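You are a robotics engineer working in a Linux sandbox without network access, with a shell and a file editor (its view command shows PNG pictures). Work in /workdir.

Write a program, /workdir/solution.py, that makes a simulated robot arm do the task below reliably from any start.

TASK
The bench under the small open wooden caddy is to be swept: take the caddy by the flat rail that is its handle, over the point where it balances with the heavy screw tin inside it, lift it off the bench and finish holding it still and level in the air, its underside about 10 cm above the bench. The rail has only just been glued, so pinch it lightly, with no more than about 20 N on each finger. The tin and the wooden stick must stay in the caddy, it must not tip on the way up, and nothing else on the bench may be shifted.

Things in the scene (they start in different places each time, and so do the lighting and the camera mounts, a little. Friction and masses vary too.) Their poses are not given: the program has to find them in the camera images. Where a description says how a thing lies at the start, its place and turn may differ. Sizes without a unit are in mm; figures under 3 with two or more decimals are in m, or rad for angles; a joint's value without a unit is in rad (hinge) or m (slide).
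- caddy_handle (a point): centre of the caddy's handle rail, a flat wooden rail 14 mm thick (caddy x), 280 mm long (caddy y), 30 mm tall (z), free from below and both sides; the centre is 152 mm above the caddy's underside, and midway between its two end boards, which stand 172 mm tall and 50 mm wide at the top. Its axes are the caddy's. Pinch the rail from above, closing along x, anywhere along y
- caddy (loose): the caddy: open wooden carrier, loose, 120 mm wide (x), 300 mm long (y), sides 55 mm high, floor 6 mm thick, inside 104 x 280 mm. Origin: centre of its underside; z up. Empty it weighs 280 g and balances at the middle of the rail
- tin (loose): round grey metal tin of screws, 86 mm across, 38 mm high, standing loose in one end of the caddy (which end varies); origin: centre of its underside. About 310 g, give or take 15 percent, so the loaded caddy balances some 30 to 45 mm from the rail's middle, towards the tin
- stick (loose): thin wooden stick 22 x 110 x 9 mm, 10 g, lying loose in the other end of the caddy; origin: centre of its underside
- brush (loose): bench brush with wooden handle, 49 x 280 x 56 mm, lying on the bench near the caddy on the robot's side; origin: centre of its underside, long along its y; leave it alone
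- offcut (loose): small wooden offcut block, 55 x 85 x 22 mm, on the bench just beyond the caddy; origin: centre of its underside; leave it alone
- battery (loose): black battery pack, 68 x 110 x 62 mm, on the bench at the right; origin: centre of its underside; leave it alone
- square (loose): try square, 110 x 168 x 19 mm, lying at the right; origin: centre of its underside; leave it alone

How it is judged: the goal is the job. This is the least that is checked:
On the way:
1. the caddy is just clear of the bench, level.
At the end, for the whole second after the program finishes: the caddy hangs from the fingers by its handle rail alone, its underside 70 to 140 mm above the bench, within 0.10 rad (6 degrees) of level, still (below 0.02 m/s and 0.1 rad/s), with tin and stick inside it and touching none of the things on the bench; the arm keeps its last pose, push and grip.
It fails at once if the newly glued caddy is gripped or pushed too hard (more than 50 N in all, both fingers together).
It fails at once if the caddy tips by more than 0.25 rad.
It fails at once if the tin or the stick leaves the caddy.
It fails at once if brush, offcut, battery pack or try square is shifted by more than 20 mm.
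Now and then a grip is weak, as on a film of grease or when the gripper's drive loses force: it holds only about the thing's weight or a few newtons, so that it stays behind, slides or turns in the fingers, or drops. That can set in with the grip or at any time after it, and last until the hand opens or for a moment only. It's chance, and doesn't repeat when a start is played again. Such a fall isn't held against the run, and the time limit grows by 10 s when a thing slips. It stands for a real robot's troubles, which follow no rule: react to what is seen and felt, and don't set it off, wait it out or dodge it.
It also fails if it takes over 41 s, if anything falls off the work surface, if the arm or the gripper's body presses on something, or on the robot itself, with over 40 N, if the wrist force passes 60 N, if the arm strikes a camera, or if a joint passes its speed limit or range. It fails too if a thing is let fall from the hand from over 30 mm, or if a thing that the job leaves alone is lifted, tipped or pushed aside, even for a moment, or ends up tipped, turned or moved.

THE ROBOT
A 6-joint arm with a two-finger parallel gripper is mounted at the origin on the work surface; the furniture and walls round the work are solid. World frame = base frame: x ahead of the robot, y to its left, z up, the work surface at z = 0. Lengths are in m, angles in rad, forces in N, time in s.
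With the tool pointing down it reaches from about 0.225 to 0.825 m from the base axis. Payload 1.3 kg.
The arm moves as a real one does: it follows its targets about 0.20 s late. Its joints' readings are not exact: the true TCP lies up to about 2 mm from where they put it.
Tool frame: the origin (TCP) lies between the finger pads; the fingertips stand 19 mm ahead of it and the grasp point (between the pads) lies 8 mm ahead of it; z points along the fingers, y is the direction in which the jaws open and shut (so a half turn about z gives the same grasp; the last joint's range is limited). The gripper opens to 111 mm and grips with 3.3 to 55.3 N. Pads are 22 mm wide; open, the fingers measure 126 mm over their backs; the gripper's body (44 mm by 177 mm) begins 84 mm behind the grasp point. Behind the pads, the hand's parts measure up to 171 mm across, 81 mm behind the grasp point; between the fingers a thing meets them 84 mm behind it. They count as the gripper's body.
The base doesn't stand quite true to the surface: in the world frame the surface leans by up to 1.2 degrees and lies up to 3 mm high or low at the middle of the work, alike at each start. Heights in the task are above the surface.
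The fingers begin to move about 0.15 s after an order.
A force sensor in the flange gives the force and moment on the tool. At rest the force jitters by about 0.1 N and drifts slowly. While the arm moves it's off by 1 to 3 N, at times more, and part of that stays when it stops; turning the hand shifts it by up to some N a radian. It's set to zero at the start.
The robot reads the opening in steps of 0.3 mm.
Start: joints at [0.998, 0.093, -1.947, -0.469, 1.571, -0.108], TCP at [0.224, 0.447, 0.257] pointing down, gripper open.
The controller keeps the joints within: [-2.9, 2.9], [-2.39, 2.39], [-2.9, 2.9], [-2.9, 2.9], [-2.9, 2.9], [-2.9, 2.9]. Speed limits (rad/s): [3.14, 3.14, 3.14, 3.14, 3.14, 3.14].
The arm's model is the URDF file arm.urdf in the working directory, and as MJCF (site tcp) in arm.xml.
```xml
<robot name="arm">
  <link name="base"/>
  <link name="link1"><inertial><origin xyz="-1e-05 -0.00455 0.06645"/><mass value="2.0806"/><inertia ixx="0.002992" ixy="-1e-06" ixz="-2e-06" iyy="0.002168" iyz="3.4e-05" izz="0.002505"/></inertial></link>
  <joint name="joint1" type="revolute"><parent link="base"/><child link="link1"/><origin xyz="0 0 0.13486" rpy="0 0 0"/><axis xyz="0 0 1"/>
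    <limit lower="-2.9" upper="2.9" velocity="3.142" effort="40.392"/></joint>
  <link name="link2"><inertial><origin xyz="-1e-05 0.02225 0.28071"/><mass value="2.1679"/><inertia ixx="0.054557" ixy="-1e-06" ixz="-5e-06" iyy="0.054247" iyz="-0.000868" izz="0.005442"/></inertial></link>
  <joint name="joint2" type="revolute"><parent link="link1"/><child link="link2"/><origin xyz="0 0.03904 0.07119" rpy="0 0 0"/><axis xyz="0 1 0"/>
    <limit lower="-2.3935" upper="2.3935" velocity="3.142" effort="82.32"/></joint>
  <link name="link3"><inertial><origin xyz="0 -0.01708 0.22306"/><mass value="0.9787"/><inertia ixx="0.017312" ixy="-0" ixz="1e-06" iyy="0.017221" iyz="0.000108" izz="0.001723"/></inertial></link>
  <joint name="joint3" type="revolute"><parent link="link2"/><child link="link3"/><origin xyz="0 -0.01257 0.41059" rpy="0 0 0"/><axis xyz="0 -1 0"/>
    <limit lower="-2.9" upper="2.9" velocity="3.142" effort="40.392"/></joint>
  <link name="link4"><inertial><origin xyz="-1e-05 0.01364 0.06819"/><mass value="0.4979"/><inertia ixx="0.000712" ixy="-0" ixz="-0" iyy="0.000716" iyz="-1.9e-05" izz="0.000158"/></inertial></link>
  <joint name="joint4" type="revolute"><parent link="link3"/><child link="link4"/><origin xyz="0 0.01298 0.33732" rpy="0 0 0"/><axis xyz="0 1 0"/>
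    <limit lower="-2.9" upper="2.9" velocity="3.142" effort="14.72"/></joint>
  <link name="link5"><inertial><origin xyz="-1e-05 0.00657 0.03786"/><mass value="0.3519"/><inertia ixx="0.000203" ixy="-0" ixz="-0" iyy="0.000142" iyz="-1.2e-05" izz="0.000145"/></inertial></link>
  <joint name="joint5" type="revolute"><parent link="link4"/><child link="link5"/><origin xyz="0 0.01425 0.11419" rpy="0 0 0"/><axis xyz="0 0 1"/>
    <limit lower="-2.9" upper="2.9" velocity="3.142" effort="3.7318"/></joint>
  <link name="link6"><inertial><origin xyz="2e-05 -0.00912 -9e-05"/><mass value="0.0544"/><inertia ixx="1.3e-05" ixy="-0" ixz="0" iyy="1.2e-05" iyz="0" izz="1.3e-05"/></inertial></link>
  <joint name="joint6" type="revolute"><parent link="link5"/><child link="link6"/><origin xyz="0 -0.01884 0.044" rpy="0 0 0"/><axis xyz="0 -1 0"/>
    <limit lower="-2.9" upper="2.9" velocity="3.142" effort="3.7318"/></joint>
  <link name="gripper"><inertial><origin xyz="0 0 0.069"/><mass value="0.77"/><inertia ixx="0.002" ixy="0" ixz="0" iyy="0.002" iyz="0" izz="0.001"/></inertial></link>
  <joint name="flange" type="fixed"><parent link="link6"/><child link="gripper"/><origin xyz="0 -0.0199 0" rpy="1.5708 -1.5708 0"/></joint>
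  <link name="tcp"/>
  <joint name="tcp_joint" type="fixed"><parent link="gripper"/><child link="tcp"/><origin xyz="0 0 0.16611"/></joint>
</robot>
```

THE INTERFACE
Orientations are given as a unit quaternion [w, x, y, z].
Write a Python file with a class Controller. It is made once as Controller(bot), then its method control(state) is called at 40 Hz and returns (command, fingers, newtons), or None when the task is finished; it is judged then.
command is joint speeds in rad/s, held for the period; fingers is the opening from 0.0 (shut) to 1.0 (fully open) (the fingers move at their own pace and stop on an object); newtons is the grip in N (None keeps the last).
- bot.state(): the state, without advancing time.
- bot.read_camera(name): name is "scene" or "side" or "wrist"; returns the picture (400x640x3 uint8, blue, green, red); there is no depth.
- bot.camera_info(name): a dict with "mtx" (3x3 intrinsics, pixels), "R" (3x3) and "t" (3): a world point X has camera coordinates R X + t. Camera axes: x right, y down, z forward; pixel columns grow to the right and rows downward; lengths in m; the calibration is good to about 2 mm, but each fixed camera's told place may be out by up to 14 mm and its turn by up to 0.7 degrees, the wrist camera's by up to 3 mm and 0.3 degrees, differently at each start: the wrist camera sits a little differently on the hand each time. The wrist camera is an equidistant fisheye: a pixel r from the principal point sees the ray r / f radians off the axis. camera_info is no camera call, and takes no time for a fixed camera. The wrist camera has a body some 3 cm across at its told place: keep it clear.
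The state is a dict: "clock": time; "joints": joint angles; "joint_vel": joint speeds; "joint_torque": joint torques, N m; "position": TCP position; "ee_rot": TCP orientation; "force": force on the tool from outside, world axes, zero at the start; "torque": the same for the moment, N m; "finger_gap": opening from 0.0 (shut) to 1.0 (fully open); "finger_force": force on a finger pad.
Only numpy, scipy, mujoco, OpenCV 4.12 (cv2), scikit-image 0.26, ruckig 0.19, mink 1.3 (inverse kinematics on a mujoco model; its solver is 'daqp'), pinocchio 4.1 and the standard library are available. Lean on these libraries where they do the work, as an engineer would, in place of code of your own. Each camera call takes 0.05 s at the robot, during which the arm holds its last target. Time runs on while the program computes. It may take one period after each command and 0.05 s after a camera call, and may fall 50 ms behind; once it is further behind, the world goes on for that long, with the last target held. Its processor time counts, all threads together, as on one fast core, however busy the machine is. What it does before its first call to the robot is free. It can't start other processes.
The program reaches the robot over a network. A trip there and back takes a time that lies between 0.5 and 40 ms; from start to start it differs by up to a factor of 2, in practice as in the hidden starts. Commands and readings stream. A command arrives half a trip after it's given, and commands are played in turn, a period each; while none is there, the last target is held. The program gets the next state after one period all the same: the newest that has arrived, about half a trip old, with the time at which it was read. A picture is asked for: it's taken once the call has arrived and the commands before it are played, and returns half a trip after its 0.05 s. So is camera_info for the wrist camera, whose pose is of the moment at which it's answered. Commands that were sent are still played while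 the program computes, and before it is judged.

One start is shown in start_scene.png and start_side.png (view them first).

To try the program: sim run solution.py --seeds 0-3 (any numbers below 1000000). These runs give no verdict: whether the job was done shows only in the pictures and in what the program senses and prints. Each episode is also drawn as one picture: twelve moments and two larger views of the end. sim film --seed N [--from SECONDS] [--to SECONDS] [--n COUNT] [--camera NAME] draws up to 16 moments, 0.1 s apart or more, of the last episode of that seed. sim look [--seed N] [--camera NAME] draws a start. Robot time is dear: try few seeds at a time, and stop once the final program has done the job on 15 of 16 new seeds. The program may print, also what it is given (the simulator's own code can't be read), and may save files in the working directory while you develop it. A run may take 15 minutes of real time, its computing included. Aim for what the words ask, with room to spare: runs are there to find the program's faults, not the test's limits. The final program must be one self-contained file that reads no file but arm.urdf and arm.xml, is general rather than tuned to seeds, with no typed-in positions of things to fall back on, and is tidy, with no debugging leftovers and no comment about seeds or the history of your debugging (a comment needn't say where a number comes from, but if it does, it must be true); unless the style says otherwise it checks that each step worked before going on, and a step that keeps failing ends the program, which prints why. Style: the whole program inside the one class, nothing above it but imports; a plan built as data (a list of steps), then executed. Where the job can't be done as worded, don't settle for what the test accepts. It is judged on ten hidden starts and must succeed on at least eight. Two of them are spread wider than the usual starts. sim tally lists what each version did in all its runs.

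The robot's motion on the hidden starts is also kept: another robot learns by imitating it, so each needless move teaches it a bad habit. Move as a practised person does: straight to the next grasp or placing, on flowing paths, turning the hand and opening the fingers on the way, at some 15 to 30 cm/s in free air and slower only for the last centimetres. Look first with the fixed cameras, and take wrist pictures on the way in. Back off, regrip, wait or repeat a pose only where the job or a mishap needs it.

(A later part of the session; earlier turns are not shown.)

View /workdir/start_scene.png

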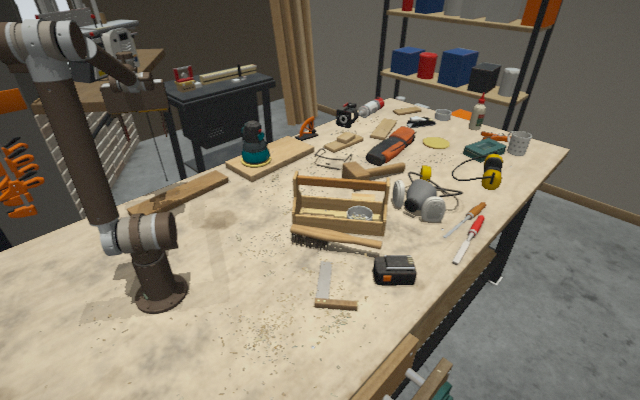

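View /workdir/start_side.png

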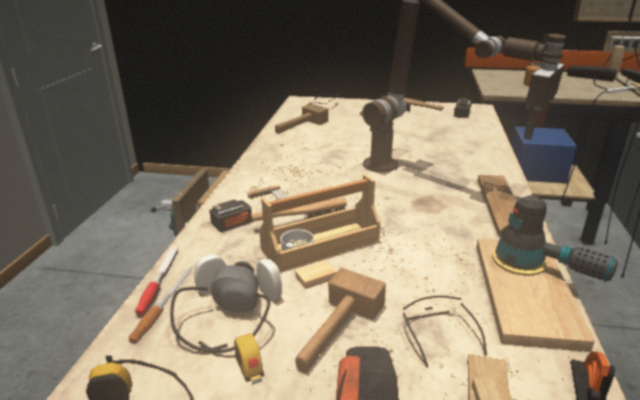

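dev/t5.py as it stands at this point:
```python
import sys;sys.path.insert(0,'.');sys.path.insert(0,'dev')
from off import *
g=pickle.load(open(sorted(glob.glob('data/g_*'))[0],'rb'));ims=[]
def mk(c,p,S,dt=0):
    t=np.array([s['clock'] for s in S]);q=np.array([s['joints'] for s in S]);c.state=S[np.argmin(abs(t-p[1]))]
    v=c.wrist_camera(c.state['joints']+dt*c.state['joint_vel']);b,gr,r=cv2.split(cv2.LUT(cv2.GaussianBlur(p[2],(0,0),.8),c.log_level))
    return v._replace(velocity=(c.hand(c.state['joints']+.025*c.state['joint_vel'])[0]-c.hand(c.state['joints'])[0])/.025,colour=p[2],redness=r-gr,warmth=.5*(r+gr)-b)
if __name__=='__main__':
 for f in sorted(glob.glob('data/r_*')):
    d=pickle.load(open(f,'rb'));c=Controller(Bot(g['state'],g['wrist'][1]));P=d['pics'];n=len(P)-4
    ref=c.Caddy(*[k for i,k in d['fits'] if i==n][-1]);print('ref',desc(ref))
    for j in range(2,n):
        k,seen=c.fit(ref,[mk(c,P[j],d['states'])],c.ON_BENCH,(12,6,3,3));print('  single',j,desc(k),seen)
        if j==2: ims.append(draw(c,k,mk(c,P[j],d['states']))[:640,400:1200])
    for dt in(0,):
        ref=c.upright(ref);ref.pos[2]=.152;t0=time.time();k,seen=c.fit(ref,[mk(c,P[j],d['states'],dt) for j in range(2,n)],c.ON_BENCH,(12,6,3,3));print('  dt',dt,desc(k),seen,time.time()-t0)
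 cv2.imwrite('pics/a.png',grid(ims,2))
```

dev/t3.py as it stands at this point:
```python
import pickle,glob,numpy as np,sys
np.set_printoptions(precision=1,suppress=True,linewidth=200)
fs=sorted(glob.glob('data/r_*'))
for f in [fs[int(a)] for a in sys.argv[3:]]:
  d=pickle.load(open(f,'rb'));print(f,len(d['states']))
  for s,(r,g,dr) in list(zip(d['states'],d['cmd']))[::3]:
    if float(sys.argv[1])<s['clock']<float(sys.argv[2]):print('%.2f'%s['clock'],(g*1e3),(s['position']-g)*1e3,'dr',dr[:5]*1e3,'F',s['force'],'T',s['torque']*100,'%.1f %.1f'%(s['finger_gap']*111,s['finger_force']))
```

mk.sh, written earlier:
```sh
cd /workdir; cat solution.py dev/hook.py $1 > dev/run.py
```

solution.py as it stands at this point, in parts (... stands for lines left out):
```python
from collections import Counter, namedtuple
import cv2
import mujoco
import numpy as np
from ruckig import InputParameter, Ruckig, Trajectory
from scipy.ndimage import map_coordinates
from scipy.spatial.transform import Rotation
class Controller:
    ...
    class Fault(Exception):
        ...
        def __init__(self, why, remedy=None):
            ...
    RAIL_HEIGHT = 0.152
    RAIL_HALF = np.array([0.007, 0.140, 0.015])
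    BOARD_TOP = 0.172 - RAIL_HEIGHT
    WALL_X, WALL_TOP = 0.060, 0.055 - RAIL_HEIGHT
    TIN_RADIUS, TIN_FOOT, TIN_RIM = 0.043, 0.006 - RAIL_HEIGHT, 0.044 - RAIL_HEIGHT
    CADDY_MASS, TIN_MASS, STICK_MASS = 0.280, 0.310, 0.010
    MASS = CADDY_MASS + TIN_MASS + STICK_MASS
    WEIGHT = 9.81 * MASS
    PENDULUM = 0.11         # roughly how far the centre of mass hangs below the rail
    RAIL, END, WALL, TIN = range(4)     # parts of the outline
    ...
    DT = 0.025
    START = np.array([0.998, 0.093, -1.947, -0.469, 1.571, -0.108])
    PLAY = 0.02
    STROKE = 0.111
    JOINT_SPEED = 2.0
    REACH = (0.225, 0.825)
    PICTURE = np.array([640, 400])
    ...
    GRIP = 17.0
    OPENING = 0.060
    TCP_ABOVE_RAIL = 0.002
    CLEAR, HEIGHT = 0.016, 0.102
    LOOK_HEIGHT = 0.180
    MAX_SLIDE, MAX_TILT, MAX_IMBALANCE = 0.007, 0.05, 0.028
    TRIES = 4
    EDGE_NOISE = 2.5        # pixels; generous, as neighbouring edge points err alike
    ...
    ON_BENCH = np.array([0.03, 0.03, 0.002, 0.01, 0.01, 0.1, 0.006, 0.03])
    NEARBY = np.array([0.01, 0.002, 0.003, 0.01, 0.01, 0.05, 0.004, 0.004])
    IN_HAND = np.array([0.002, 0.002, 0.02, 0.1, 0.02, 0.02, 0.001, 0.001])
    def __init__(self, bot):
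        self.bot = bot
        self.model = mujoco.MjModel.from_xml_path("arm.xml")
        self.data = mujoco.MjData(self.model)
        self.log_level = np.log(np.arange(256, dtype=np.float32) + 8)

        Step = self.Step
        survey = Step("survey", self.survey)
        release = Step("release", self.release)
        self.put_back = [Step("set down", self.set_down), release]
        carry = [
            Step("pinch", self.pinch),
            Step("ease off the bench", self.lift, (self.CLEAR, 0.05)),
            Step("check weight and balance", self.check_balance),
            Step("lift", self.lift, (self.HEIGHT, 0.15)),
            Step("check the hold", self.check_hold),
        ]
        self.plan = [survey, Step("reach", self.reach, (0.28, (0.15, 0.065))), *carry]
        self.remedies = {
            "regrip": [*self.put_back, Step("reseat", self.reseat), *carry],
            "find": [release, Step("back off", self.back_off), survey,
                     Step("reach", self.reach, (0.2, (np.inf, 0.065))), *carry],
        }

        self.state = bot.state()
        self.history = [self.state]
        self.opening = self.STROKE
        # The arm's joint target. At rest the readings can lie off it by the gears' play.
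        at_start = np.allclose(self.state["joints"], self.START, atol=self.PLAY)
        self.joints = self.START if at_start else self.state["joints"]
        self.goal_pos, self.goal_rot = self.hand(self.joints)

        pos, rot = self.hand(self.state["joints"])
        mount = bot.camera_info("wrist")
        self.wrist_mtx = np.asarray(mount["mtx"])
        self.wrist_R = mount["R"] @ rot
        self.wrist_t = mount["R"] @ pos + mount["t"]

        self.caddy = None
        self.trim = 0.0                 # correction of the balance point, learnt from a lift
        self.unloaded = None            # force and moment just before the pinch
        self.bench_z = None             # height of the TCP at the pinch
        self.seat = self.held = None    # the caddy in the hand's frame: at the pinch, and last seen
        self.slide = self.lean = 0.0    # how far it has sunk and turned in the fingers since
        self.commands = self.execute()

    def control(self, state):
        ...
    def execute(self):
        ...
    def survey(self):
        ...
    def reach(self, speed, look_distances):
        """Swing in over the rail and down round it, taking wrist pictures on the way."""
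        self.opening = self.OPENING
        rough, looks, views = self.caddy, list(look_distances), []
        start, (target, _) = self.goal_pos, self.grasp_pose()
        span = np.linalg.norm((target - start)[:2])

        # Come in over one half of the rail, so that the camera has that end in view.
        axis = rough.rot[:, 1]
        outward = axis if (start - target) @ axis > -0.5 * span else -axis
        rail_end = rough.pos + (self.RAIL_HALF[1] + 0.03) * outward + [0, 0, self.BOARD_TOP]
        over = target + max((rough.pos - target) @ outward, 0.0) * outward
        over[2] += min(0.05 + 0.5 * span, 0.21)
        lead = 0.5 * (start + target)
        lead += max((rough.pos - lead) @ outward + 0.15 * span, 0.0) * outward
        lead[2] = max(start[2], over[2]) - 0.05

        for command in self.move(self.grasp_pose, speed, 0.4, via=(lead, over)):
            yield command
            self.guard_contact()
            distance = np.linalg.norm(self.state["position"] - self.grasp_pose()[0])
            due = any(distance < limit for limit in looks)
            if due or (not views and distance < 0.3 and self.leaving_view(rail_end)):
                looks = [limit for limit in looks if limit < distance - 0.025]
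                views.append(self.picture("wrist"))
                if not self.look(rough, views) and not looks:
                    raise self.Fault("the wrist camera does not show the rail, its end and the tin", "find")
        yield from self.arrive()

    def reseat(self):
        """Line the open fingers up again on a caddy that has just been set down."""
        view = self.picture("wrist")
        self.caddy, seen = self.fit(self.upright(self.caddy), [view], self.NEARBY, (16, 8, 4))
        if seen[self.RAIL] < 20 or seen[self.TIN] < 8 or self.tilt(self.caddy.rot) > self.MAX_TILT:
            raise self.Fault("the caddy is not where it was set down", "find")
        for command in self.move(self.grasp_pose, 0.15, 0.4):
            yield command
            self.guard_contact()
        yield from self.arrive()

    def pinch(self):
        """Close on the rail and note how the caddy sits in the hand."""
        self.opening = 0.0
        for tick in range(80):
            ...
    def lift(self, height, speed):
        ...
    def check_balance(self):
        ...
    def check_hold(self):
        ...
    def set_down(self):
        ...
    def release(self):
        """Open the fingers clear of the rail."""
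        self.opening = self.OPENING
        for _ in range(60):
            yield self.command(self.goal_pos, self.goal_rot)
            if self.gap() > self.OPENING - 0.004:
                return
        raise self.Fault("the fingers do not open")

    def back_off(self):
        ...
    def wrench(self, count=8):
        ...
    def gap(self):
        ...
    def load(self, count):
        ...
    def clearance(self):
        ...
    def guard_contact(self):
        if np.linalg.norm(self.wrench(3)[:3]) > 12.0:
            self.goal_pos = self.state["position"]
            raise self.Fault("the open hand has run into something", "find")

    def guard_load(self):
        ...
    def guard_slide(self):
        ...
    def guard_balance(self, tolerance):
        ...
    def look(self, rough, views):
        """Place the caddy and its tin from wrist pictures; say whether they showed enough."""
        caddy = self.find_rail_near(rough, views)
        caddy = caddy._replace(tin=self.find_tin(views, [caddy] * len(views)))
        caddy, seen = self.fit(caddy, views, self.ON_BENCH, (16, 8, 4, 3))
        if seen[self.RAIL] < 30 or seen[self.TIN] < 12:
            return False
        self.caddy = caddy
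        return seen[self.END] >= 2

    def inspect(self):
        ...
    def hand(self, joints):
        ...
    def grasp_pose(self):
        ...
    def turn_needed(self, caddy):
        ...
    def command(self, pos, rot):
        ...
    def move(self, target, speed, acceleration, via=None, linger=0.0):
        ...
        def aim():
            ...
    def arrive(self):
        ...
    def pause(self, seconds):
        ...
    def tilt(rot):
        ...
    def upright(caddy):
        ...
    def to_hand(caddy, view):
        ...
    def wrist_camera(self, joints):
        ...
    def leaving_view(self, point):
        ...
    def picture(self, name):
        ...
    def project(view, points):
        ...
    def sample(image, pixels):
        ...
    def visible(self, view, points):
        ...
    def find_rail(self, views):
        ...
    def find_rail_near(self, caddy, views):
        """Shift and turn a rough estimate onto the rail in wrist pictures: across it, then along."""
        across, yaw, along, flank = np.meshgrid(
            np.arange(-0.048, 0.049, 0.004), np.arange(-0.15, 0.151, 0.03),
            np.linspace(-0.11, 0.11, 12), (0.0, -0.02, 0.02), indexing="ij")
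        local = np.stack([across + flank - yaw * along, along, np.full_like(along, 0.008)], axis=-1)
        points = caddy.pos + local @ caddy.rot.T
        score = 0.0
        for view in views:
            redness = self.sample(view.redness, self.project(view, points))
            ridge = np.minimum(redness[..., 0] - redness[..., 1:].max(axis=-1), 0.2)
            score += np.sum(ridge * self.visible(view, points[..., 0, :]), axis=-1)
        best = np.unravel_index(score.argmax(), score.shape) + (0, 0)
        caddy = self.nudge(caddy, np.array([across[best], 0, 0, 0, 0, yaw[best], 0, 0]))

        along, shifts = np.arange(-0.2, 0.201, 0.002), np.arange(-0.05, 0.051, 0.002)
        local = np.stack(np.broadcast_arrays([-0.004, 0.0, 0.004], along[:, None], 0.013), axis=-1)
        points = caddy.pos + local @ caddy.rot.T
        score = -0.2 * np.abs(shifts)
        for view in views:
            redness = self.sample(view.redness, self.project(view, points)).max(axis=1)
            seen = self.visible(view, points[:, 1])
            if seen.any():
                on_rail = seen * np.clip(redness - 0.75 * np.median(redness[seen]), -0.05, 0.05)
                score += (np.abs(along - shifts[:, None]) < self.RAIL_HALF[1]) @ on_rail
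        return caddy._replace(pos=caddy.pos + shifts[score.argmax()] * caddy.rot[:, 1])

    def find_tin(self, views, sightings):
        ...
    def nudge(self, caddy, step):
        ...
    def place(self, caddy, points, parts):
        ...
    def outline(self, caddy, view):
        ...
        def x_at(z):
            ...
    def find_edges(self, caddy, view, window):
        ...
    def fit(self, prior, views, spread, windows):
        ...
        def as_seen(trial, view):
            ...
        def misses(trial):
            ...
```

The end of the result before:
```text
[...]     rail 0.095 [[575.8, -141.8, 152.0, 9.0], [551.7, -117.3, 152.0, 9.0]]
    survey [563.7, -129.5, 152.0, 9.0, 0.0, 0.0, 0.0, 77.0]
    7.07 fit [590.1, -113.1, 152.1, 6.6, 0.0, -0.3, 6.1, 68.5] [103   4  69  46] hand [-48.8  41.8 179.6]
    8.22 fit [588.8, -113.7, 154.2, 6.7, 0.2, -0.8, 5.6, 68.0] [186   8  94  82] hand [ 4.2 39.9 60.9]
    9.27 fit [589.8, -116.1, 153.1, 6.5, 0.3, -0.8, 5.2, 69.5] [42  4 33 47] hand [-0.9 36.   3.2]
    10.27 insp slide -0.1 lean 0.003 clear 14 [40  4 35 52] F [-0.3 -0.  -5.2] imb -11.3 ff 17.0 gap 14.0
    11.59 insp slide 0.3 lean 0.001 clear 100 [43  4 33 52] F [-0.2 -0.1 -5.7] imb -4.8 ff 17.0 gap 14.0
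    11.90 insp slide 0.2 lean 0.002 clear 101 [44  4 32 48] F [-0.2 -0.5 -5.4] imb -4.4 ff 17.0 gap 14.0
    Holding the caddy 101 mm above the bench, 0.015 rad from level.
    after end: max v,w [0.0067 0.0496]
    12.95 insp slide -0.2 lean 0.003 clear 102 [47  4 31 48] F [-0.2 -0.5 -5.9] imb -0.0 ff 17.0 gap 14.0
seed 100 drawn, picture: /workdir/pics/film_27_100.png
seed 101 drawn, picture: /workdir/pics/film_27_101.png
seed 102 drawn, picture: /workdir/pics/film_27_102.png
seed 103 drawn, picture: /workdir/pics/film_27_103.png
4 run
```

```bash
cd /workdir; cat > dev/t7.py <<'E'
import sys;sys.path.insert(0,'.');sys.path.insert(0,'dev')
from t5 import *
f=[f for f in sorted(glob.glob('data/r_*')) if len(pickle.load(open(f,'rb'))['pics'])>13][0];print(f)
d=pickle.load(open(f,'rb'));c=Controller(Bot(g['state'],g['wrist'][1]));P=d['pics'];ims=[]
for (i,k) in d['fits'][:2]:
    v=mk(c,P[i],d['states']);ims.append(draw(c,c.Caddy(*k),v)[:700,200:1100]);ims.append(cv2.resize(cv2.applyColorMap(np.clip(v.redness*400,0,255).astype('u1'),cv2.COLORMAP_TURBO),None,fx=2,fy=2)[:700,200:1100])
cv2.imwrite('pics/a.png',grid(ims,2))
E
python3 dev/t7.py; python3 dev/t3.py 2.7 4.9 -1; sim film --seed 103 --from 2.8 --to 5.8 --n 12 --camera side
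```

View /workdir/pics/a.png

```text
data/r_1799214692670.pkl
data/r_1799214692670.pkl 481
2.74 [485.3 -52.7 261.8] [-28.5  50.2  27. ] dr [0. 0. 0. 0. 0.] F [-0.1  3.   0.1] T [8.7 2.4 7.5] 59.9 0.0
2.82 [492.2 -66.1 247.3] [-26.4  46.5  33.8] dr [0. 0. 0. 0. 0.] F [-0.7  1.8  0.6] T [6.9 3.3 7.9] 59.9 0.0
2.95 [486.  -65.9 231.1] [-6.5 19.  31.4] dr [0. 0. 0. 0. 0.] F [ 0.5  2.  -0.4] T [ 7.4 -4.2  6.6] 59.9 0.0
3.02 [481.  -65.  215.1] [ 4.3  4.6 41.1] dr [0. 0. 0. 0. 0.] F [1.  1.8 0.6] T [ 3.9 -9.   5.9] 59.9 0.0
3.10 [479.4 -66.  200.3] [ 6.8  0.  46.6] dr [0. 0. 0. 0. 0.] F [-1.1  1.5  1. ] T [ 5.3 -1.5  6.5] 59.9 0.0
3.17 [479.3 -67.3 187.3] [ 4.   1.3 44.8] dr [0. 0. 0. 0. 0.] F [-1.7  1.7 -0.5] T [6.5 6.3 6.8] 59.9 0.0
3.25 [486.4 -69.4 176.4] [-4.6  3.8 41.7] dr [0. 0. 0. 0. 0.] F [0.  1.8 0.8] T [7.  0.5 5.4] 59.9 0.0
3.38 [511.8 -73.8 168. ] [-32.    7.   28.9] dr [0. 0. 0. 0. 0.] F [-1.8  1.8 -0.8] T [ 8.4 11.4  5.3] 59.9 0.0
3.45 [526.5 -76.3 161.6] [-41.2   6.9  26.6] dr [0. 0. 0. 0. 0.] F [-0.1  1.6  1.9] T [5.9 2.6 4.9] 59.9 0.0
3.52 [532.6 -77.4 157.3] [-37.8   4.9  20.3] dr [0. 0. 0. 0. 0.] F [-4.2  2.7  3.3] T [17.1 52.3  7.8] 59.9 1.5
3.60 [534.9 -77.7 155.2] [-26.6   2.   15.8] dr [0. 0. 0. 0. 0.] F [0.2 1.9 1.1] T [ 4.7 -5.4  5.6] 59.9 0.0
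3.67 [535.7 -77.8 154.7] [-17.6   0.6  10.3] dr [0. 0. 0. 0. 0.] F [-3.3  2.6  2.3] T [14.2 34.4  8.1] 59.9 1.2
3.75 [535.9 -77.9 154.7] [-11.3  -1.    6.5] dr [0. 0. 0. 0. 0.] F [-2.   2.4  2.1] T [12.6 27.7  6.8] 59.9 1.1
3.83 [535.9 -77.9 154.7] [-6.9 -2.1  4.1] dr [0. 0. 0. 0. 0.] F [-2.7  2.6  1.9] T [10.3 29.9  8.2] 59.9 1.1
3.90 [535.9 -77.9 154.7] [-4.  -2.1  2.8] dr [0. 0. 0. 0. 0.] F [-2.4  1.6  1.8] T [ 3.2 28.8  4.3] 59.9 1.1
3.98 [535.9 -77.9 154.7] [-2.3 -1.8  1.9] dr [0. 0. 0. 0. 0.] F [-3.3  1.8  2.6] T [ 4.3 32.6  5.9] 59.9 1.2
4.05 [535.9 -77.9 154.7] [-1.4 -1.4  1.2] dr [0. 0. 0. 0. 0.] F [-3.5  1.2  1.8] T [-1.4 37.1  7.1] 59.9 1.2
4.12 [535.9 -77.9 154.7] [-0.7 -0.3  0.3] dr [0. 0. 0. 0. 0.] F [0.3 1.6 0.4] T [ 4.7 -2.   4.8] 56.6 0.0
4.20 [535.9 -77.9 154.7] [-0.3  2.  -0.5] dr [0. 0. 0. 0. 0.] F [-0.5  1.3 -0. ] T [3.3 3.1 5.8] 46.4 0.0
4.28 [535.9 -77.9 154.7] [-0.4  2.2 -0.7] dr [0. 0. 0. 0. 0.] F [-0.8  2.1  0.2] T [6.9 2.1 6.1] 35.0 0.0
4.35 [535.9 -77.9 154.7] [-0.4  1.7 -0.7] dr [0. 0. 0. 0. 0.] F [-1.   2.1  0. ] T [7.7 3.9 7.3] 23.1 0.0
4.42 [535.9 -77.9 154.7] [ 0.2  1.3 -0.1] dr [0. 0. 0. 0. 0.] F [-0.6  2.4  0. ] T [7.2 3.3 6.8] 11.4 0.0
4.50 [535.9 -77.9 154.7] [ 0.2  1.1 -0.1] dr [0. 0. 0. 0. 0.] F [-0.4  1.9 -0.6] T [5.3 3.5 5.1] 2.5 0.0
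4.58 [535.9 -77.9 154.7] [ 0.2  0.8 -0.1] dr [0. 0. 0. 0. 0.] F [-0.3  2.1 -0.5] T [4.8 4.2 5.8] 0.5 0.0
4.65 [535.9 -77.9 154.7] [ 0.1  0.8 -0.1] dr [0. 0. 0. 0. 0.] F [-0.5  2.1 -0.5] T [6.5 3.  6.1] 0.5 0.0
4.72 [535.9 -77.9 154.7] [ 0.1  0.6 -0.1] dr [0. 0. 0. 0. 0.] F [-0.3  1.6 -0.5] T [4.  2.6 5.7] 0.5 0.0
4.80 [535.9 -77.9 154.7] [ 0.1  0.6 -0.1] dr [0. 0. 0. 0. 0.] F [-0.2  2.1 -0.6] T [6.  3.1 5.4] 0.5 0.0
4.88 [535.9 -77.9 154.7] [ 0.1  0.5 -0.1] dr [0. 0. 0. 0. 0.] F [-0.2  2.  -0.2] T [5.3 1.5 5.3] 6.9 0.0
picture: /workdir/pics/part_0_103.png
```

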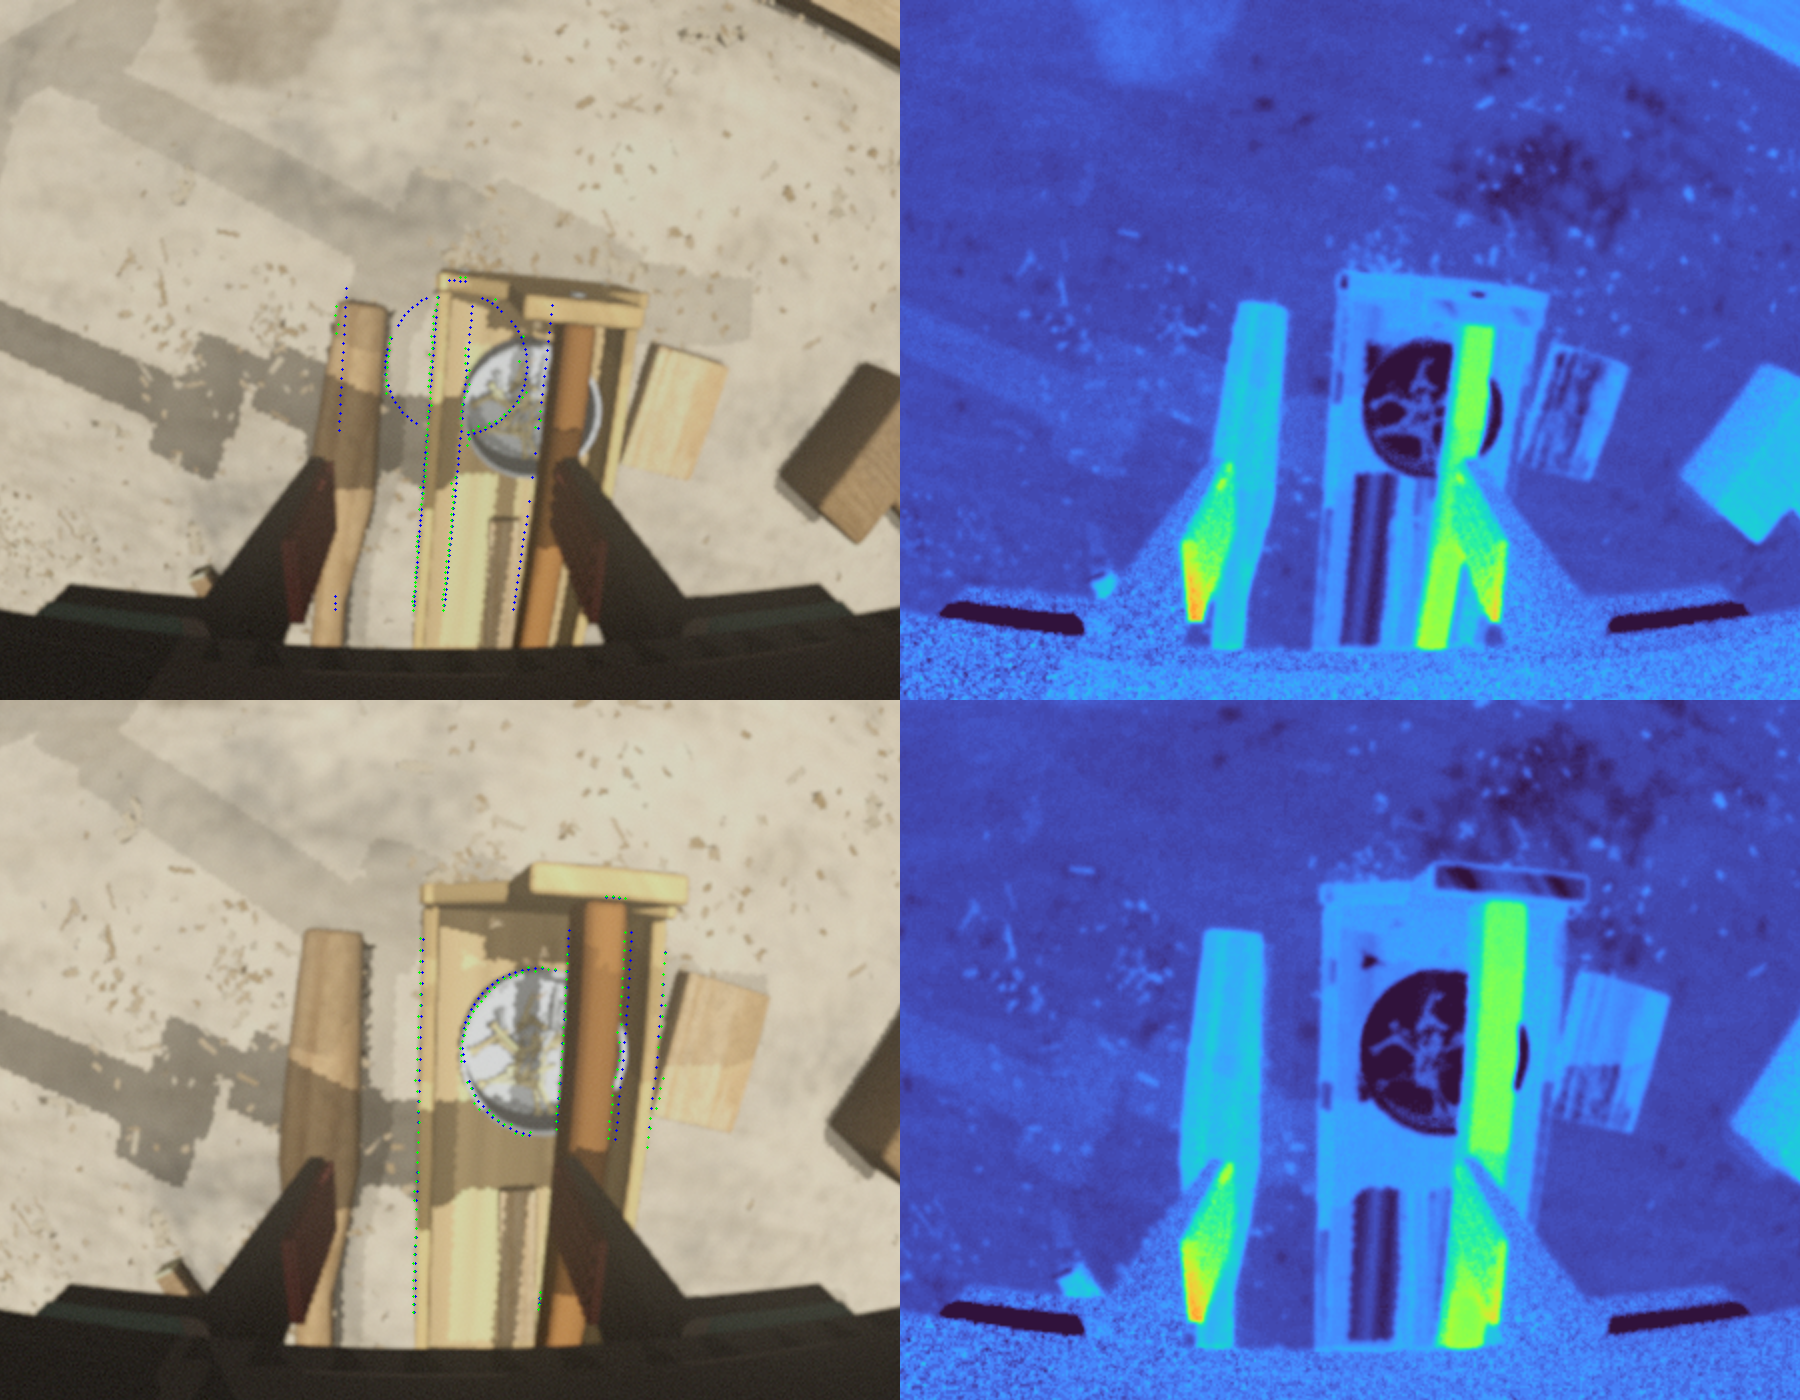

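```bash
cd /workdir; python3 - <<'E'
s=open('solution.py').read()
def rep(a,b):
    global s
    assert s.count(a)==1,a
    s=s.replace(a,b)
def between(a,b,new):
    global s
    i=s.index(a);j=s.index(b,i) if b else len(s);s=s[:i]+new+s[j:]
between("        across, yaw, along, flank = np.meshgrid(","        best = np.unravel_index",'''        across, yaw, along, flank = np.meshgrid(
            np.arange(-0.056, 0.057, 0.004), np.arange(-0.16, 0.161, 0.04),
            np.linspace(-0.13, 0.13, 18), (0.0, -0.02, 0.02), indexing="ij")
        local = np.stack([across + flank - yaw * along, along, np.full_like(along, 0.008)], axis=-1)
        points = caddy.pos + local @ caddy.rot.T
        total, count = 0.0, 3.0
        for view in views:
            redness = self.sample(view.redness, self.project(view, points))
            ridge = 2 * redness[..., 0] - redness[..., 1:].max(axis=-1)
            seen = self.visible(view, points[..., 0, :])
            total += np.sum(np.minimum(ridge, 0.6) * seen, axis=-1)
            count += seen.sum(axis=-1)
        score = total / count
''')
rep('''        self.opening = self.OPENING
        rough, looks''','''        rough, looks''')
between("        for command in self.move(self.grasp_pose, speed, 0.4, via","    def reseat(",'''        for command in self.move(self.grasp_pose, speed, 0.4, via=(lead, over)):
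            yield command
            self.guard_contact()
            aim, _ = self.grasp_pose()
            distance = np.linalg.norm(self.state["position"] - aim)
            due = any(distance < limit for limit in looks)
            if not due and (views or distance > 0.3 or not self.leaving_view(rail_end)):
                continue
            views.append(self.picture("wrist"))
            placed = self.look(rough, views)
            looks = [limit for limit in looks if limit < distance - 0.02]
            if placed:
                self.opening = self.OPENING
            elif len(looks) == 1 and distance > looks[0] + 0.06:
                looks.insert(0, distance - 0.03)
            swerve = abs((self.grasp_pose()[0] - aim) @ self.caddy.rot[:, 0])
            if not looks and (not placed or swerve > 0.5 * self.gap() - 0.015):
                self.goal_pos = self.state["position"]
                raise self.Fault("the wrist camera has not placed the rail and the tin in time", "find")
        yield from self.arrive()

''')
rep("(0.28, (0.15, 0.065))","(0.28, (0.15, 0.075))");rep("(np.inf, 0.065)","(np.inf, 0.075)")
rep('''        if seen[self.RAIL] < 30 or seen[self.TIN] < 12:
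            return False
''','''        in_view = sum(np.bincount(self.outline(caddy, view)[2], minlength=4) for view in views)
        if any(seen[part] < max(12, 0.3 * in_view[part]) for part in (self.RAIL, self.WALL, self.TIN)):
            return False
''')
rep("if np.linalg.norm(self.wrench(3)[:3]) > 12.0:",'if np.linalg.norm(self.wrench(3)[:3]) > 12.0 or self.state["finger_force"] > 0.8:')
open('solution.py','w').write(s)
E
cat > dev/t8.py <<'E'
# perturb the rough estimate and check the wrist look against the settled one
import sys;sys.path.insert(0,'.');sys.path.insert(0,'dev')
from t5 import *
rng=np.random.default_rng(0);N=int(sys.argv[1])
for f in sorted(glob.glob('data/r_*')):
    d=pickle.load(open(f,'rb'));c=Controller(Bot(g['state'],g['wrist'][1]));P=d['pics']
    n=[j for j,p in enumerate(P) if p[6] is not None and p[6][0][2]>.2 and p[6][2]>.05 and p[1]<4]
    V=[mk(c,P[j],d['states']) for j in n];ref=c.Caddy(*[k for i,k in d['fits'] if i==n[-1]][0]);out=[]
    for m in range(1,len(V)+1):
        c.state=dict(c.state,finger_gap=1);ok=bad=rej=0;T=0;worst=np.zeros(2);fr=np.ones(4)
        for _ in range(N):
            r=c.upright(c.nudge(ref,np.r_[rng.uniform(-.04,.04),rng.uniform(-.035,.035),0,0,0,rng.uniform(-.11,.11),0,0]));r.pos[2]=.152
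            c.caddy=r;t=time.process_time();a=c.look(r,V[:m]);T=max(T,time.process_time()-t)
            if c.caddy is r: rej+=1;continue
            k=c.caddy;e=np.abs((c.grasp_pose()[0]-(setattr(c,'caddy',ref) or c.grasp_pose()[0]))@ref.rot)[:2]*1e3
            if not a: rej+=1;e[1]=0
            worst=np.maximum(worst,e);bad+=e.max()>9
            fr=np.minimum(fr,c.fit(k,V[:m],c.ON_BENCH,(3,))[1]/np.maximum(1,sum(np.bincount(c.outline(k,v)[2],minlength=4) for v in V[:m])))
        out.append('rej %2d bad %d worst %s share %s %2.0fms'%(rej,bad,worst.round(0),fr[[0,2,3]].round(2),T*1e3))
    print(desc(ref)[[3,7]],' | '.join(out))
E
OMP_NUM_THREADS=1 OPENBLAS_NUM_THREADS=1 python3 dev/t8.py 60
```

```text
[-21.5 -76.2] rej  0 bad 0 worst [1. 4.] share [0.96 0.93 0.88] 18ms | rej  0 bad 0 worst [1. 0.] share [0.96 0.93 0.86] 30ms
[ 26.4 -78.4] rej  0 bad 0 worst [1. 0.] share [0.92 0.96 0.78] 15ms | rej  0 bad 0 worst [0. 1.] share [0.9  0.98 0.73] 30ms
[-22.5  74.6] rej  0 bad 0 worst [5. 4.] share [0.57 0.93 0.81] 17ms | rej  0 bad 0 worst [0. 0.] share [0.89 0.9  0.82] 30ms
[10.6 68.3] rej  0 bad 5 worst [0. 9.] share [0.68 0.84 0.83] 18ms | rej  0 bad 0 worst [0. 8.] share [0.61 0.84 0.68] 25ms
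```

```bash
cd /workdir; python3 - <<'E'
s=open('solution.py').read()
a="0.75 * np.median(redness[seen])";assert a in s
s=s.replace("""                on_rail = seen * np.clip(redness - 0.75 * np.median(redness[seen]), -0.05, 0.05)
""","""                on_rail = seen * np.clip(redness - 0.75 * np.percentile(redness[seen], 85), -0.05, 0.05)
""")
open('solution.py','w').write(s)
E
OMP_NUM_THREADS=1 OPENBLAS_NUM_THREADS=1 python3 dev/t8.py 60;  sh dev/mk.sh; sim run dev/run.py --seeds 103-110 | grep -v -E 'rail 0|drawn|printed'
```

```text
[-21.5 -76.2] rej  0 bad 0 worst [1. 4.] share [0.96 0.93 0.88] 16ms | rej  0 bad 0 worst [1. 0.] share [0.96 0.93 0.86] 28ms
[ 26.4 -78.4] rej  0 bad 0 worst [1. 0.] share [0.92 0.96 0.78] 14ms | rej  0 bad 0 worst [0. 1.] share [0.9  0.98 0.73] 26ms
[-22.5  74.6] rej  0 bad 0 worst [5. 4.] share [0.57 0.93 0.81] 15ms | rej  0 bad 0 worst [0. 0.] share [0.89 0.9  0.82] 29ms
[10.6 68.3] rej  0 bad 0 worst [0. 1.] share [0.87 0.88 0.83] 16ms | rej  0 bad 0 worst [0. 1.] share [0.68 0.85 0.68] 26ms
seed 103: ran (8.28 s, 0.15 s of it while the program computed)
  peaks (forces smoothed over 0.04 s; joint_speed as a share of its limit): {'wrist_N': 5.94, 'joint_speed': 0.37}
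    survey [514.5, -122.9, 152.0, 15.0, 0.0, 0.0, 0.0, 61.0]
    2.83 fit [542.9, -113.0, 151.8, 10.5, -0.1, -0.1, 5.4, 70.1] [59  4 70 42] hand [-56.1  98.  125.3]
    3.18 fit [541.3, -111.3, 152.2, 10.6, 0.1, -0.7, 5.0, 67.6] [152   4 138  82] hand [-20.   45.7  72.2]
    4.31 fit [542.6, -113.3, 152.3, 10.8, 0.2, -0.6, 3.9, 70.0] [43  4 41 44] hand [-1.  35.6  2. ]
    5.31 insp slide -0.9 lean 0.000 clear 15 [43  4 38 44] F [ 0.2  0.2 -5.4] imb -11.6 ff 17.0 gap 14.0
    6.63 insp slide 2.8 lean 0.007 clear 97 [43  4 36 45] F [-0.1 -0.3 -5.4] imb 0.1 ff 17.0 gap 14.0
    6.93 insp slide 3.2 lean 0.013 clear 98 [44  4 37 46] F [-0.2 -0.2 -5.7] imb -2.6 ff 17.0 gap 14.0
    Holding the caddy 98 mm above the bench, 0.024 rad from level.
seed 104: ran (8.04 s, 0.17 s of it while the program computed)
  peaks (forces smoothed over 0.04 s; joint_speed as a share of its limit): {'wrist_N': 6.8, 'joint_speed': 0.2}
    survey [527.2, -8.2, 152.0, -30.0, 0.0, 0.0, 0.0, 57.0]
    2.61 fit [552.7, -6.7, 150.8, -28.2, -0.1, -0.3, -1.1, 76.7] [88  4 57 39] hand [-86.7  43.4 129.9]
    2.98 fit [549.8, -6.2, 154.6, -28.5, 0.0, -0.1, -1.4, 77.9] [196   6 109  74] hand [-17.8  31.3  64.1]
    4.06 fit [547.7, -8.1, 155.1, -28.6, 0.2, 0.0, -1.1, 80.1] [40  0 39 45] hand [ 1.2 41.5  1.7]
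    5.06 insp slide 0.4 lean 0.000 clear 14 [42  4 39 47] F [-0.6 -0.1 -5.9] imb -10.0 ff 17.0 gap 14.0
    6.38 insp slide -0.1 lean 0.001 clear 101 [38  4 36 48] F [-0.3  0.2 -5.8] imb -2.7 ff 17.0 gap 14.0
    6.69 insp slide -0.0 lean 0.001 clear 102 [38  4 36 49] F [-0.1  0.2 -5.6] imb -2.0 ff 17.0 gap 14.0
    Holding the caddy 102 mm above the bench, 0.014 rad from level.
seed 105: ran (8.04 s, 0.18 s of it while the program computed)
  peaks (forces smoothed over 0.04 s; joint_speed as a share of its limit): {'wrist_N': 6.65, 'joint_speed': 0.31}
    survey [588.5, 87.4, 152.0, 3.0, 0.0, 0.0, 0.0, -77.0]
    2.61 fit [590.9, 67.7, 152.6, 3.2, -0.0, -0.3, 3.3, -74.5] [126   4  89  43] hand [-43.4  47.7 124.7]
    2.99 fit [588.0, 70.5, 155.5, 3.2, 0.1, -0.4, 3.2, -74.0] [262   4 178  82] hand [ -3.7 -13.6  66.7]
    4.07 fit [590.0, 70.1, 157.4, 3.5, 0.3, -0.5, 1.2, -76.0] [58  0 68 13] hand [ -2.1 -36.1   0.4]
    5.07 insp slide 0.8 lean 0.007 clear 13 [60  0 68 14] F [ 0.5 -0.2 -6.5] imb 1.0 ff 17.0 gap 14.0
    6.39 insp slide 0.7 lean 0.009 clear 101 [58  0 62 13] F [ 0.3 -0.3 -6.8] imb -0.7 ff 17.0 gap 14.0
    6.69 insp slide 1.0 lean 0.012 clear 101 [59  0 63 14] F [ 0.5 -0.7 -7.1] imb -1.5 ff 17.0 gap 14.0
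    Holding the caddy 101 mm above the bench, 0.022 rad from level.
seed 106: ran (8.33 s, 0.17 s of it while the program computed)
  peaks (forces smoothed over 0.04 s; joint_speed as a share of its limit): {'wrist_N': 6.03, 'joint_speed': 0.36}
    survey [528.1, -127.5, 152.0, 15.0, 0.0, 0.0, 0.0, 57.0]
    2.90 fit [524.5, -142.1, 151.4, 13.2, -0.0, -0.2, 5.8, 68.7] [83  4 56 48] hand [-14.8 113.6 124.3]
    3.26 fit [524.8, -142.3, 152.0, 13.2, 0.1, -0.4, 5.2, 68.6] [183   8 130  94] hand [-2.  52.  74.1]
    4.36 fit [525.0, -143.4, 153.2, 13.1, 0.2, -0.4, 4.9, 70.1] [45  1 40 50] hand [ 0.2 36.3  1. ]
    5.36 insp slide 0.2 lean 0.001 clear 14 [43  4 41 51] F [-0.4  0.8 -5.4] imb -12.0 ff 17.0 gap 14.0
    6.68 insp slide 0.4 lean 0.003 clear 100 [43  4 29 52] F [-0.3  0.  -5.7] imb -9.5 ff 17.0 gap 14.0
    6.98 insp slide 0.4 lean 0.003 clear 101 [44  4 30 52] F [-0.   0.2 -5.3] imb -8.0 ff 17.0 gap 14.0
    Holding the caddy 101 mm above the bench, 0.016 rad from level.
seed 107: ran (8.26 s, 0.22 s of it while the program computed)
  peaks (forces smoothed over 0.04 s; joint_speed as a share of its limit): {'wrist_N': 6.46, 'joint_speed': 0.24}
    survey [551.9, 9.9, 152.0, -135.0, 0.0, 0.0, -0.0, 73.0]
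    2.60 fit [546.9, 13.7, 151.9, -136.6, -0.0, 1.3, 4.9, 67.4] [143   4  91  36] hand [-13.7 -75.3 138.6]
    2.73 fit [546.6, 14.0, 151.7, -136.6, -0.1, 1.4, 4.4, 67.8] [306   7 192  79] hand [ -9.3 -44.9 125.6]
    3.15 fit [548.1, 11.8, 151.2, -136.6, -0.2, 1.4, 4.2, 66.8] [435  12 250 114] hand [-4.4 10.6 70.2]
    4.28 fit [546.0, 12.9, 152.2, -136.4, -0.1, 1.3, 3.7, 69.2] [48  0 36 45] hand [-0.7 35.6  1.2]
    5.28 insp slide -0.1 lean 0.005 clear 14 [48  4 38 51] F [ 0.1  0.1 -5.9] imb -6.4 ff 17.0 gap 14.0
    6.61 insp slide -0.5 lean 0.005 clear 101 [47  4 39 47] F [ 0.2 -0.2 -6.7] imb -6.9 ff 17.0 gap 14.0
    6.91 insp slide -0.5 lean 0.006 clear 102 [48  4 40 45] F [ 0.3  0.2 -6.4] imb -3.6 ff 17.0 gap 14.0
    Holding the caddy 102 mm above the bench, 0.019 rad from level.
seed 108: ran (8.3 s, 0.19 s of it while the program computed)
  peaks (forces smoothed over 0.04 s; joint_speed as a share of its limit): {'wrist_N': 6.36, 'joint_speed': 0.21}
    survey [549.4, -54.8, 152.0, -36.0, 0.0, 0.0, 0.0, -53.0]
    2.84 fit [541.6, -58.6, 150.7, -34.5, -0.1, 0.1, 0.2, -68.5] [119   4  71  36] hand [-66.5  21.5 126.3]
    3.23 fit [541.9, -59.1, 150.6, -34.5, -0.0, 0.3, 0.0, -69.8] [229   4 167  76] hand [-12.5 -17.   72.6]
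    4.33 fit [541.3, -59.1, 151.4, -34.6, 0.1, 0.2, -0.3, -71.4] [62  0 66 11] hand [  0.5 -33.8   1.7]
    5.33 insp slide 0.2 lean 0.004 clear 14 [62  0 66 11] F [-0.   0.8 -6.5] imb -8.9 ff 17.0 gap 14.0
    6.65 insp slide 0.4 lean 0.005 clear 100 [62  0 60 12] F [ 0.1  0.8 -6.1] imb -5.9 ff 17.0 gap 14.0
    6.95 insp slide 0.7 lean 0.007 clear 101 [62  0 60 11] F [ 0.1  0.6 -6. ] imb -5.4 ff 17.0 gap 14.0
    Holding the caddy 101 mm above the bench, 0.017 rad from level.
seed 109: ran (7.91 s, 0.17 s of it while the program computed)
  peaks (forces smoothed over 0.04 s; joint_speed as a share of its limit): {'wrist_N': 6.65, 'joint_speed': 0.19}
    survey [535.4, 54.0, 152.0, -30.0, 0.0, 0.0, 0.0, 61.0]
    2.45 fit [543.9, 47.0, 152.1, -28.8, -0.1, 0.6, 3.9, 68.3] [73  4 61 33] hand [-78.8  53.2 129.8]
    2.83 fit [542.0, 48.7, 154.1, -28.4, 0.1, 0.2, 2.4, 69.1] [183   8 150  53] hand [-8.1 32.4 69.3]
    3.93 fit [542.1, 45.9, 155.3, -28.6, 0.3, 0.2, 1.3, 71.8] [43  0 41 40] hand [-2.6 38.1  0.8]
    4.93 insp slide -0.3 lean 0.007 clear 14 [38  4 41 43] F [-0.3  0.1 -5.9] imb -8.9 ff 17.0 gap 14.0
    6.26 insp slide -0.3 lean 0.008 clear 101 [39  4 40 43] F [-0.3 -0.1 -6.5] imb -2.4 ff 17.0 gap 14.0
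    6.56 insp slide -0.3 lean 0.007 clear 102 [39  4 39 43] F [-0.1  0.1 -6.8] imb -2.7 ff 17.0 gap 14.0
    Holding the caddy 102 mm above the bench, 0.018 rad from level.
seed 110: ran (8.15 s, 0.19 s of it while the program computed)
  peaks (forces smoothed over 0.04 s; joint_speed as a share of its limit): {'wrist_N': 7.03, 'joint_speed': 0.29}
    survey [561.3, -33.9, 152.0, -3.0, 0.0, 0.0, 0.0, 69.0]
    2.69 fit [573.2, -37.7, 151.7, -1.6, 0.1, -0.3, -2.6, 79.4] [96  4 57 38] hand [-60.5  97.  130.1]
    3.07 fit [571.9, -36.9, 153.9, -1.5, 0.3, -0.5, -3.0, 79.1] [209   8 130  83] hand [-12.1  43.9  68.2]
    4.17 fit [571.6, -38.1, 155.7, -1.6, 0.4, -0.5, -2.9, 79.5] [42  0 36 50] hand [ 0.4 42.3  0.4]
    5.17 insp slide 0.1 lean 0.008 clear 14 [40  3 37 49] F [ 0.2 -0.2 -6.4] imb -2.3 ff 17.0 gap 14.0
    6.50 insp slide -0.2 lean 0.013 clear 101 [38  4 34 49] F [ 0.1  0.5 -6.1] imb -0.8 ff 17.0 gap 14.0
    6.80 insp slide -0.5 lean 0.011 clear 102 [38  2 34 49] F [ 0.6  0.5 -6.2] imb -0.6 ff 17.0 gap 14.0
    Holding the caddy 102 mm above the bench, 0.027 rad from level.
8 run
```

```bash
cd /workdir; OMP_NUM_THREADS=1 OPENBLAS_NUM_THREADS=1 python3 dev/t8.py 50; for m in late drop2; do sh dev/mk.sh dev/i_$m.py; echo == $m; sim run dev/run.py --seeds 108 | cut -c1-150; done
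```

```text
[-21.5 -76.2] rej  0 bad 0 worst [1. 4.] share [0.96 0.93 0.88] 17ms | rej  0 bad 0 worst [1. 0.] share [0.96 0.93 0.86] 33ms
[ 26.4 -78.4] rej  0 bad 0 worst [1. 0.] share [0.92 0.96 0.78] 17ms | rej  0 bad 0 worst [0. 1.] share [0.9  0.98 0.73] 31ms
[-22.5  74.6] rej  0 bad 0 worst [5. 1.] share [0.66 0.96 0.81] 16ms | rej  0 bad 0 worst [0. 0.] share [0.9  0.9  0.82] 28ms
[10.6 68.3] rej  0 bad 0 worst [0. 1.] share [0.87 0.88 0.83] 14ms | rej  0 bad 0 worst [0. 1.] share [0.67 0.85 0.71] 26ms
[-28.5  77.9] rej  0 bad 0 worst [3. 1.] share [0.8  0.76 0.81] 15ms | rej  0 bad 0 worst [0. 0.] share [0.89 0.72 0.7 ] 27ms
[10.6 67.6] rej  0 bad 0 worst [1. 1.] share [0.65 0.88 0.83] 15ms | rej  0 bad 0 worst [0. 1.] share [0.91 0.93 0.82] 28ms
[13.2 68.6] rej  0 bad 0 worst [1. 2.] share [0.98 0.9  0.75] 14ms | rej  0 bad 0 worst [0. 1.] share [0.98 0.88 0.87] 26ms
[  3.2 -74. ] rej  0 bad 0 worst [2. 2.] share [0.94 0.94 0.86] 15ms | rej  0 bad 0 worst [0. 1.] share [0.97 0.96 0.79] 27ms
[-28.4  69.1] rej  0 bad 0 worst [3. 4.] share [0.63 0.85 0.76] 15ms | rej  0 bad 0 worst [1. 5.] share [0.72 0.94 0.51] 26ms
[-34.5 -69.8] rej  0 bad 0 worst [2. 6.] share [0.86 0.9  0.88] 14ms | rej  0 bad 0 worst [1. 0.] share [0.74 0.96 0.81] 29ms
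[-136.6   66.8] rej  0 bad 0 worst [1. 2.] share [0.89 0.94 0.52] 18ms | rej  0 bad 0 worst [0. 2.] share [0.91 1.   0.65] 32ms | rej  0 bad 0 worst [0. 1.] share [0.93 0.98 0.61] 46ms
[-1.5 79.1] rej  0 bad 0 worst [2. 1.] share [0.92 0.89 0.86] 14ms | rej  0 bad 0 worst [1. 0.] share [0.75 0.95 0.79] 27ms
== late
seed 108: stopped at 0.10 s: the program stopped with an error, or used up its computing time (0.1 s)
  peaks (forces smoothed over 0.04 s; joint_speed as a share of its limit): {'wrist_N': 0.04, 'joint_speed': 0.0}
  printed:
    Traceback (most recent call last):
      File "/workdir/dev/run.py", line 749, in control
        r=s.inject(r);s.L['cmd'].append((r,s.goal_pos.copy(),np.zeros(6)));return r
      File "/workdir/dev/run.py", line 755, in inject
        if s.phase==0 and hasattr(s,'slide') and s.clearance()>.07: s.phase=1;print('inject',s.state['clock'])
                                                 ~~~~~~~~~~~^^
      File "/workdir/dev/run.py", line 310, in clearance
        return self.state["position"][2] - self.bench_z - self.slide
               ~~~~~~~~~~~~~~~~~~~~~~~~~~^~~~~~~~~~~~~~
    TypeError: unsupported operand type(s) for -: 'float' and 'NoneType'
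    rail 0.13 [[546.5, -45.3, 152.0, -36.0], [552.4, -64.4, 152.0, -36.0]]
1 run
== drop2
seed 108: stopped at 0.10 s: the program stopped with an error, or used up its computing time (0.1 s)
  peaks (forces smoothed over 0.04 s; joint_speed as a share of its limit): {'wrist_N': 0.04, 'joint_speed': 0.0}
  printed:
    Traceback (most recent call last):
      File "/workdir/dev/run.py", line 749, in control
        r=s.inject(r);s.L['cmd'].append((r,s.goal_pos.copy(),np.zeros(6)));return r
      File "/workdir/dev/run.py", line 755, in inject
        if s.n or (hasattr(s,'slide') and s.clearance()>.05): s.n+=1
                                          ~~~~~~~~~~~^^
      File "/workdir/dev/run.py", line 310, in clearance
        return self.state["position"][2] - self.bench_z - self.slide
               ~~~~~~~~~~~~~~~~~~~~~~~~~~^~~~~~~~~~~~~~
    TypeError: unsupported operand type(s) for -: 'float' and 'NoneType'
    rail 0.13 [[546.5, -45.3, 152.0, -36.0], [552.4, -64.4, 152.0, -36.0]]
1 run
```

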